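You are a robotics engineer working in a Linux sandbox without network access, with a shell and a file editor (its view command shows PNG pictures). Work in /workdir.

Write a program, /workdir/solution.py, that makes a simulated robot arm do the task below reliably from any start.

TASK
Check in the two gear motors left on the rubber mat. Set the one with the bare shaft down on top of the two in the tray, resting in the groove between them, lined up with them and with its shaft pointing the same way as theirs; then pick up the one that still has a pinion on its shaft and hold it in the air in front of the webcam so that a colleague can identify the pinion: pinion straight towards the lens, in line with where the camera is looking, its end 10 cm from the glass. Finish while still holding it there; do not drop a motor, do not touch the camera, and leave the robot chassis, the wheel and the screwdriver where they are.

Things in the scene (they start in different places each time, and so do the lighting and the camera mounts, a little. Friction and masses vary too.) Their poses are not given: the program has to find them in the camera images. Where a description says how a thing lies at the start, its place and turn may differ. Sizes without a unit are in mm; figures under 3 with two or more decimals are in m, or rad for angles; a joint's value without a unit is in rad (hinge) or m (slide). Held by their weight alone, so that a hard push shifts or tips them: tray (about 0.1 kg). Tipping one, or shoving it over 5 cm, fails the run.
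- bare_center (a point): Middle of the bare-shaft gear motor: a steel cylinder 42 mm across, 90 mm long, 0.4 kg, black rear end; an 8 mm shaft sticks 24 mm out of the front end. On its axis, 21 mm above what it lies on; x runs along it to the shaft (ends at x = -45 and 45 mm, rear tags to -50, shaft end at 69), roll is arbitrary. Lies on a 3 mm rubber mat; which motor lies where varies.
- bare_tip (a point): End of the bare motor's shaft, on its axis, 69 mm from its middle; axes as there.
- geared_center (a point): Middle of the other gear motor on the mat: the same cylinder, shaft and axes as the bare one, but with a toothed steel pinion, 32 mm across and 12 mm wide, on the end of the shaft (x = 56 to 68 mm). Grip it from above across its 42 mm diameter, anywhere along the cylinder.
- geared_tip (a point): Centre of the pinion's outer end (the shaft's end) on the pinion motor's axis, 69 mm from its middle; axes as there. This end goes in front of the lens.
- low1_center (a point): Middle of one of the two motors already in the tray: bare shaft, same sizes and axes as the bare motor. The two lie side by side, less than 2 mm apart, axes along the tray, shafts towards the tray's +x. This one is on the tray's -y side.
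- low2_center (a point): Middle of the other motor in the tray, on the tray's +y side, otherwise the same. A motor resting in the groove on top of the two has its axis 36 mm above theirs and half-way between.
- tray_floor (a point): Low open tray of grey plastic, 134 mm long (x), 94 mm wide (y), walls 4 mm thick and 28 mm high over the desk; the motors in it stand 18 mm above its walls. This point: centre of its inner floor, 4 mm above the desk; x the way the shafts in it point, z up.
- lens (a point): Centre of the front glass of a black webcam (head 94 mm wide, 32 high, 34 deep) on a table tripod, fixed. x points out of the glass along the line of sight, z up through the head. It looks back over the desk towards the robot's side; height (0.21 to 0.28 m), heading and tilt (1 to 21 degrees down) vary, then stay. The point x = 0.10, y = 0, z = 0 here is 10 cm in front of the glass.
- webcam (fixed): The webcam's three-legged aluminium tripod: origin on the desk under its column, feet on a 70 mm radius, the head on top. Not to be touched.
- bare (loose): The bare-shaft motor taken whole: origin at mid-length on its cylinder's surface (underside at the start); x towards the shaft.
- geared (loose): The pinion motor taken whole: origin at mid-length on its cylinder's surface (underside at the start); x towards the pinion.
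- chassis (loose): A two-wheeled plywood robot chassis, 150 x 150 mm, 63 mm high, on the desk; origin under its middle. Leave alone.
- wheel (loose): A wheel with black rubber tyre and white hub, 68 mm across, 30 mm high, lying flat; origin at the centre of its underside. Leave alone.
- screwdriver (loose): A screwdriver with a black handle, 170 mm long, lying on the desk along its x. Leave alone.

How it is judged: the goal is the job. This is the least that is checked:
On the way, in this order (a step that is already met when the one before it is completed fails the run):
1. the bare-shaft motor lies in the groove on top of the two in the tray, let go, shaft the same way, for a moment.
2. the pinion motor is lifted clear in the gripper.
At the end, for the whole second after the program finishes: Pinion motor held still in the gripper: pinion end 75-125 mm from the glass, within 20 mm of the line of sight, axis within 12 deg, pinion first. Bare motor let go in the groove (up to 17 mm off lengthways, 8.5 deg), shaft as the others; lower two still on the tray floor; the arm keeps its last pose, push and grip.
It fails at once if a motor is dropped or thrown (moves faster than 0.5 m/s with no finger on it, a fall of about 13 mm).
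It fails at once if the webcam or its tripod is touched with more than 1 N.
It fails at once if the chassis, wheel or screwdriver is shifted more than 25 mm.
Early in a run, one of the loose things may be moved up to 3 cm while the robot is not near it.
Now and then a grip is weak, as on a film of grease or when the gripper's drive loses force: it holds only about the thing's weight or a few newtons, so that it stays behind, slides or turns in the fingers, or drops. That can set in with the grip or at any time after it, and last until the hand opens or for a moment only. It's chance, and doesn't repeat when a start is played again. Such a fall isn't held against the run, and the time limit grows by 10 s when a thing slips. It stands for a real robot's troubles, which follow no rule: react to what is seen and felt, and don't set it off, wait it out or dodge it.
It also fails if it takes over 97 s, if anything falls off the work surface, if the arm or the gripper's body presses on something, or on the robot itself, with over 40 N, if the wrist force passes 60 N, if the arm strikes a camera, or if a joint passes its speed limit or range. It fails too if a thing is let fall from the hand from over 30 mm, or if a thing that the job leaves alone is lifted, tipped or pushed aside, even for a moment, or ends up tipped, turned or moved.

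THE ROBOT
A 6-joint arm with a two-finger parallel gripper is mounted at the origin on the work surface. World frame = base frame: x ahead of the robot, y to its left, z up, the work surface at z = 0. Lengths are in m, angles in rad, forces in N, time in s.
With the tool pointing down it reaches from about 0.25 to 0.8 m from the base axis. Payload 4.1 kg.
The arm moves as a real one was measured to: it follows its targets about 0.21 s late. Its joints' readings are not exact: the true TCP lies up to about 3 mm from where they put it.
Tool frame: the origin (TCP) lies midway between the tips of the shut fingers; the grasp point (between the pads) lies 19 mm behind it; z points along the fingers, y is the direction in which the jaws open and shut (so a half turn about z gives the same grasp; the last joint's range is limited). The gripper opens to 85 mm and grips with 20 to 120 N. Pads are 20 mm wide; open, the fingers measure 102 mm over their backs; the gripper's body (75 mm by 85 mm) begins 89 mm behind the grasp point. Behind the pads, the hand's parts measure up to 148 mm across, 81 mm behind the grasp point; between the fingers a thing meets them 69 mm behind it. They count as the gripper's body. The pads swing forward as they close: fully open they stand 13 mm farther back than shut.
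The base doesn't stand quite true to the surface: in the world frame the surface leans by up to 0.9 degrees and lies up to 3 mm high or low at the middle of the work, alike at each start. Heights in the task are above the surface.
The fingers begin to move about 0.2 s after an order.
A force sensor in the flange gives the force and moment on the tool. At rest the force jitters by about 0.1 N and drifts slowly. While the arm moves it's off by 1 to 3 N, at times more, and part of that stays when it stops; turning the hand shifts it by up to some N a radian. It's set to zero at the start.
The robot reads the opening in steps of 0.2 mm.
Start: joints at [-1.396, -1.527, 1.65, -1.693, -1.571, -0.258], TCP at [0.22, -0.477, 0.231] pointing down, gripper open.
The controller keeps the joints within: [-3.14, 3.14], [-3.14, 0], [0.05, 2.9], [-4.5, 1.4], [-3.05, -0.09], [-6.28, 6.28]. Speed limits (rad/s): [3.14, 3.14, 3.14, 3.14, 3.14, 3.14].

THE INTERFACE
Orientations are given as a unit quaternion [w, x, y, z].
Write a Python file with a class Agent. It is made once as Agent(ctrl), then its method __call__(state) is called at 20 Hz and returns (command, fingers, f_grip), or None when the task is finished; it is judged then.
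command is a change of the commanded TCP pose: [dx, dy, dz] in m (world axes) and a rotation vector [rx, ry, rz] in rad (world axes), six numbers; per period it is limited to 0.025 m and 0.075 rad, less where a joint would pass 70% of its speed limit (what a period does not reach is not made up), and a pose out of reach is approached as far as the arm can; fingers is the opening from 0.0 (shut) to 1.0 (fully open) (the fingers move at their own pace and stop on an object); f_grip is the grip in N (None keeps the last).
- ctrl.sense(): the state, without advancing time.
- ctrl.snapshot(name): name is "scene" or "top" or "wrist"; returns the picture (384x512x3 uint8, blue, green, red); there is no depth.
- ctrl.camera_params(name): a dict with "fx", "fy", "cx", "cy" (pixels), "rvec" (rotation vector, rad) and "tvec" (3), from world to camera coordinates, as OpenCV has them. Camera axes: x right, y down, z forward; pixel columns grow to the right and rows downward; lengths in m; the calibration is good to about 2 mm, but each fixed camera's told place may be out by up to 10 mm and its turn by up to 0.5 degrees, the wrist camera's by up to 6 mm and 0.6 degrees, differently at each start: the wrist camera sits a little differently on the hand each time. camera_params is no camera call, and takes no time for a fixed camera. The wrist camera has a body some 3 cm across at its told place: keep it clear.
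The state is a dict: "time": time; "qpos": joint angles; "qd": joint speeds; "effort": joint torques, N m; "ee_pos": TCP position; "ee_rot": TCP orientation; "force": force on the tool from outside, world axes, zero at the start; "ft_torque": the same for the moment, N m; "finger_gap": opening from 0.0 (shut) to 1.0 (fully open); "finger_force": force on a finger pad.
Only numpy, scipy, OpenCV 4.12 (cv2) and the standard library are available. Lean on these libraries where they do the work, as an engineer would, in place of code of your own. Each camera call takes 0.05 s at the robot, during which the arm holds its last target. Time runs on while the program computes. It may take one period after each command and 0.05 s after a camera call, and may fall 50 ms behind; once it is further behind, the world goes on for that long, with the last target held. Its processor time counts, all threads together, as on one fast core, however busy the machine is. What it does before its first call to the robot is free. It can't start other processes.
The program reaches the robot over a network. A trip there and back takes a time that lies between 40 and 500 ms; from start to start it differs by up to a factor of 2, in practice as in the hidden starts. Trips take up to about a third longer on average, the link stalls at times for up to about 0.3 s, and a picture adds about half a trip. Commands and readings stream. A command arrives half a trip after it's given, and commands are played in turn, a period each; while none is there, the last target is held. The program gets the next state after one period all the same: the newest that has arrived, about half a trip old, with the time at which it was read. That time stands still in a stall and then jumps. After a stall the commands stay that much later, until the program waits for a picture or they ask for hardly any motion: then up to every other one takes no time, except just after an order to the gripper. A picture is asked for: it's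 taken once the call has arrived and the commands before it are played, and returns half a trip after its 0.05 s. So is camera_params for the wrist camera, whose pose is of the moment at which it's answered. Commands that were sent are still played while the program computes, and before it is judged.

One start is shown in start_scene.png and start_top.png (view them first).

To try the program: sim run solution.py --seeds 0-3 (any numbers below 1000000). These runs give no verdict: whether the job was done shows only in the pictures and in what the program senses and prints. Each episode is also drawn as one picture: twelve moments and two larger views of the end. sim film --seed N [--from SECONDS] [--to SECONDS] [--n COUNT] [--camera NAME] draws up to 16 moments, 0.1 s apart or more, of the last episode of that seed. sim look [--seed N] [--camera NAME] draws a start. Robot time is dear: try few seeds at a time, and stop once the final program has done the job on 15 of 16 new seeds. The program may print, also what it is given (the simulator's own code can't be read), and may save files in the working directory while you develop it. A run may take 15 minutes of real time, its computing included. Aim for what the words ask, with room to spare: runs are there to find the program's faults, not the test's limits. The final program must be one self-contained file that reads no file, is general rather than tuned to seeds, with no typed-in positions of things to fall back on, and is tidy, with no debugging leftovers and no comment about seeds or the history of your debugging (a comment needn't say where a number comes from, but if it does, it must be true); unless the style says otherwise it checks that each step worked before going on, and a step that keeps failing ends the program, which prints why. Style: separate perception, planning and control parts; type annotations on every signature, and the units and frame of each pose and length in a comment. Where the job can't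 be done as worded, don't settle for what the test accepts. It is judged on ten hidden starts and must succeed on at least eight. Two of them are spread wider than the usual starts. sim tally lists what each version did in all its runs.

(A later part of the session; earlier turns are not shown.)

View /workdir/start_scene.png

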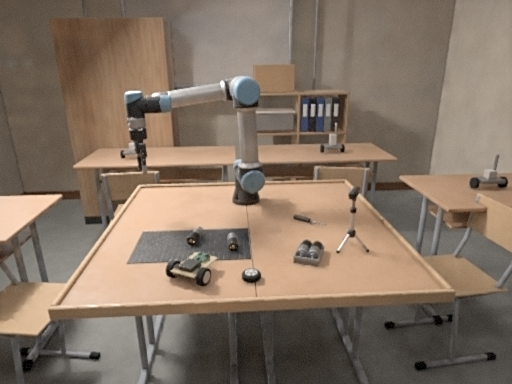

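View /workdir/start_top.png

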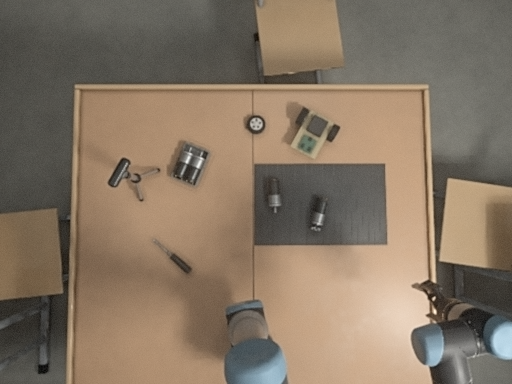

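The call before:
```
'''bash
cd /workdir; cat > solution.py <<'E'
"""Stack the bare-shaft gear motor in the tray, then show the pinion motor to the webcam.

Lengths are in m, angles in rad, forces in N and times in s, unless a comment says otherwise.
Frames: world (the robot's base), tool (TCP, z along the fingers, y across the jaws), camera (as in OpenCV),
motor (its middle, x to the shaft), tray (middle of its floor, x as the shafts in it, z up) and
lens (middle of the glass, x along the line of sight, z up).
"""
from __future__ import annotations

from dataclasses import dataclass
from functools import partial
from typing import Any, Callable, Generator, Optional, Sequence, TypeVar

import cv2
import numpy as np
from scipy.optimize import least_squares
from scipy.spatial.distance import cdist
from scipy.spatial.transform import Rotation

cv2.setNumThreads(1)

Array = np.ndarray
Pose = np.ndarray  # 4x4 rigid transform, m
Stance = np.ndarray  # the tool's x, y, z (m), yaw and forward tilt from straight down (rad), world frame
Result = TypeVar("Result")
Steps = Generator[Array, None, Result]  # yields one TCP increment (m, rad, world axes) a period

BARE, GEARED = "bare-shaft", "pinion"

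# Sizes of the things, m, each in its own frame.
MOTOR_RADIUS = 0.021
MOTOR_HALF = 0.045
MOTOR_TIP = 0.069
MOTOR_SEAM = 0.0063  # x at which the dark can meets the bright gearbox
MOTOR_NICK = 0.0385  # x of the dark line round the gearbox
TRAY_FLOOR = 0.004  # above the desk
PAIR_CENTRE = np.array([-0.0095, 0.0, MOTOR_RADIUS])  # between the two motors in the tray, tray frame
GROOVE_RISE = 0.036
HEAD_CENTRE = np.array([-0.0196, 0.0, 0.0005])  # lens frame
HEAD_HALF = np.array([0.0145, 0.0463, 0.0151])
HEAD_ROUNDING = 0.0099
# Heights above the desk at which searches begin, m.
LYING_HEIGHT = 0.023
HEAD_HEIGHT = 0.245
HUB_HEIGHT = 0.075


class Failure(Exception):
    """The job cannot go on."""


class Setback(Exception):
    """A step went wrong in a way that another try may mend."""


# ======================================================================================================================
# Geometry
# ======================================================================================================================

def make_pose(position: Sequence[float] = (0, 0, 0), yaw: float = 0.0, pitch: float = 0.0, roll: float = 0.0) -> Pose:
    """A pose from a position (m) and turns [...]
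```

View /workdir/m.png

```text
    read_layout 0.7 s
[array([0.6101, 0.3913]), array([0.4276, 0.5305]), array([0.3732, 0.2181])]
    calibrate_mount 0.06 s
    find_motors 0.39 s
[ 0.5246 -0.1303 -0.0081] 0.143 0.4 0.2
[ 0.4609 -0.3477  0.0215] -0.706 0.35 0.45
[ 0.5766 -0.1378  0.013 ] -2.987 0.26 0.41
    find_motors 0.36 s
[ 0.4592 -0.347   0.0216] -0.718 0.56 0.42
    find_motors 0.36 s
[ 0.5249 -0.1473  0.0206] 0.165 0.54 0.12
    find_tray 0.44 s
[0.5841 0.2567 0.002 ] 0.5480393257748801 [-0.0099  0.0009  0.057 ] 0.6196216521137912
    find_head 0.33 s
[0.611  0.3844 0.24  ] 0.8073945752345025
(5, 7) [0.6102 0.3846 0.24  ] [-111.995     8.8124   -0.4392] [0.8075 0.7156]
(5, 8) [0.61   0.3845 0.2405] [-111.8584    8.0353   -0.3965] [0.8119 0.7151]
(5, 6, 7) [0.6103 0.3843 0.2402] [-111.8967    8.4066   -0.4606] [0.8043 0.6564 0.7107]
(5, 6, 8) [0.6101 0.3842 0.2406] [-111.864     7.9139   -0.3985] [0.7987 0.6647 0.705 ]
(5, 6, 7, 9, 10, 8) [0.6098 0.3838 0.2408] [-112.0929    7.984    -0.4243] [0.803  0.6594 0.7039 0.7108 0.7016 0.7121]
    read_layout 0.33 s
[array([0.5216, 0.4836]), array([0.3511, 0.5225]), array([0.3698, 0.2044])]
    calibrate_mount 0.03 s
    find_motors 0.26 s
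[ 0.468  -0.329   0.0192] -2.995 0.39 0.15
[ 0.4256 -0.0741  0.0175] -1.665 0.37 0.35
    find_motors 0.39 s
[ 0.4287 -0.076   0.0209] -1.66 0.55 0.39
    find_motors 0.4 s
[ 0.4515 -0.3376  0.0211] -2.999 0.57 0.06
[ 0.4082 -0.3439  0.0218] 0.143 0.31 0.12
    find_tray 0.33 s
[0.4792 0.0767 0.0022] 0.533890155342912 [-0.0076  0.0032  0.057 ] 0.5819977826904505
    find_head 0.34 s
    read_layout 0.3 s
[array([0.6312, 0.3084]), array([0.3396, 0.2312]), array([0.3994, 0.5265])]
    calibrate_mount 0.03 s
    find_motors 0.3 s
[ 0.5792 -0.3121  0.0162] -1.044 0.53 0.33
[ 0.5646 -0.2055  0.0194] -2.731 0.41 0.14
[ 0.6044 -0.3549  0.022 ] 2.107 0.33 0.43
    find_motors 0.41 s
[ 0.5787 -0.3104  0.0191] -1.048 0.59 0.44
[ 0.6049 -0.3554  0.0227] 2.104 0.3 0.29
    find_motors 0.59 s
[ 0.565  -0.2052  0.0204] -2.733 0.49 0.12
    find_tray 0.58 s
[0.4059 0.2093 0.0028] 0.47813619319155504 [-0.0083  0.0056  0.057 ] 0.5101035062948035
    find_head 0.65 s
[0.6391 0.3096 0.2407] 0.7897926107048988
(5, 7) [0.6378 0.3094 0.2436] [-124.9798    3.0123   -0.0831] [0.7847 0.6955]
(5, 8) [0.6375 0.3096 0.2439] [-125.0098    3.4332   -0.3212] [0.7829 0.6884]
(5, 6, 7) [0.6378 0.3092 0.2437] [-124.8023    3.1846   -0.0847] [0.7878 0.7443 0.6906]
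(5, 6, 8) [0.6376 0.3092 0.244 ] [-124.7659    3.4722   -0.2153] [0.7861 0.7416 0.6784]
(5, 6, 7, 9, 10, 8) [0.6374 0.309  0.2442] [-124.8032    3.0479   -0.2089] [0.7712 0.7401 0.6895 0.6335 0.7494 0.6753]
    read_layout 0.5 s
[array([0.6222, 0.3672]), array([0.4075, 0.5346]), array([0.3554, 0.1739])]
    calibrate_mount 0.05 s
    find_motors 0.56 s
[ 0.4967 -0.1886  0.0196] 2.627 0.49 0.2
[ 0.4829 -0.3436  0.0223] -1.281 0.44 0.42
    find_motors 0.82 s
[ 0.4849 -0.3411  0.021 ] -1.288 0.54 0.39
    find_motors 0.66 s
[ 0.4997 -0.1875  0.0206] 2.627 0.62 0.16
[ 0.4585 -0.1595  0.0119] -0.481 0.27 0.14
    find_tray 0.38 s
[0.5794 0.2265 0.0019] 0.5783125874246858 [-0.0083  0.002   0.057 ] 0.6020294594863016
    find_head 0.39 s
[0.6246 0.3543 0.2511] 0.805161787988618
(5, 7) [0.6235 0.3541 0.2531] [-112.5441    4.4783   -0.446 ] [0.8008 0.717 ]
(5, 8) [0.6234 0.3542 0.2527] [-112.516     5.5845   -0.5712] [0.8012 0.6696]
(5, 6, 7) [0.6237 0.3542 0.2531] [-112.3629    4.692    -0.4401] [0.7976 0.6965 0.7133]
(5, 6, 8) [0.6237 0.3543 0.2528] [-112.3439    5.2567   -0.5021] [0.7961 0.6919 0.6883]
(5, 6, 7, 9, 10, 8) [0.6235 0.3541 0.2531] [-112.431     4.7089   -0.4624] [0.8016 0.6869 0.719  0.6998 0.6066 0.6659]
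1 [array([0.6544, 0.3271]), array([0.3653, 0.1791]), array([ 0.4879, -0.5145])]
2 [array([0.6446, 0.3304]), array([0.3926, 0.1879]), array([0.3632, 0.5346])]
3 [array([0.6503, 0.3792]), array([0.4361, 0.187 ]), array([ 0.6926, -0.3265])]
4 [array([0.7117, 0.3004]), array([0.3859, 0.2244]), array([0.4517, 0.5025])]
5 [array([0.6634, 0.3646]), array([0.3567, 0.2322]), array([0.4437, 0.5346])]
6 [array([0.6503, 0.2869]), array([0.4638, 0.5305]), array([0.3441, 0.2728])]
10 [array([0.7278, 0.3325]), array([0.4598, 0.5305]), array([0.413 , 0.2001])]
11 [array([0.6473, 0.2884]), array([0.4155, 0.4984]), array([0.3597, 0.2151])]
12 [array([0.717 , 0.3705]), array([0.4221, 0.2044]), array([0.3874, 0.5346])]
13 [array([0.6503, 0.4234]), array([0.4316, 0.5145]), array([0.3715, 0.2181])]
14 [array([0.7358, 0.3325]), array([0.4638, 0.5346]), array([0.4302, 0.1963])]
15 [array([0.6513, 0.3405]), array([0.4356, 0.5065]), array([0.3795, 0.1539])]
16 [array([0.5802, 0.2943]), array([0.4075, 0.4944]), array([0.3682, 0.2167])]
17 [array([0.6544, 0.2869]), array([0.4477, 0.5105]), array([0.3935, 0.2232])]
18 [array([0.7067, 0.3391]), array([0.496 , 0.5025]), array([0.4158, 0.21  ])]
19 [array([0.6101, 0.3913]), array([0.4276, 0.5305]), array([0.3732, 0.2181])]
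20 [array([0.5417, 0.5036]), array([0.398 , 0.2204]), array([ 0.7871, -0.1407])]
21 [array([0.6607, 0.3063]), array([0.3715, 0.1699]), array([ 0.504 , -0.4944])]
22 [array([0.6554, 0.2643]), array([0.3728, 0.2001]), array([ 0.6986, -0.2571])]
23 [array([0.6866, 0.3391]), array([0.4397, 0.5225]), array([0.4039, 0.1589])]
24 [array([0.6768, 0.3143]), array([0.3994, 0.5105]), array([0.3889, 0.18  ])]
25 [array([0.6071, 0.4087]), array([0.4276, 0.5105]), array([ 0.7026, -0.249 ])]
26 [array([0.6463, 0.315 ]), array([ 0.5201, -0.5145]), array([0.3975, 0.2393])]
27 [array([0.6222, 0.307 ]), array([0.4598, 0.5105]), array([0.3739, 0.1642])]
28 [array([0.5923, 0.2822]), array([0.4236, 0.4984]), array([0.3758, 0.2472])]
29 [array([0.6141, 0.3552]), array([0.3577, 0.1505]), array([ 0.709 , -0.3116])]
```

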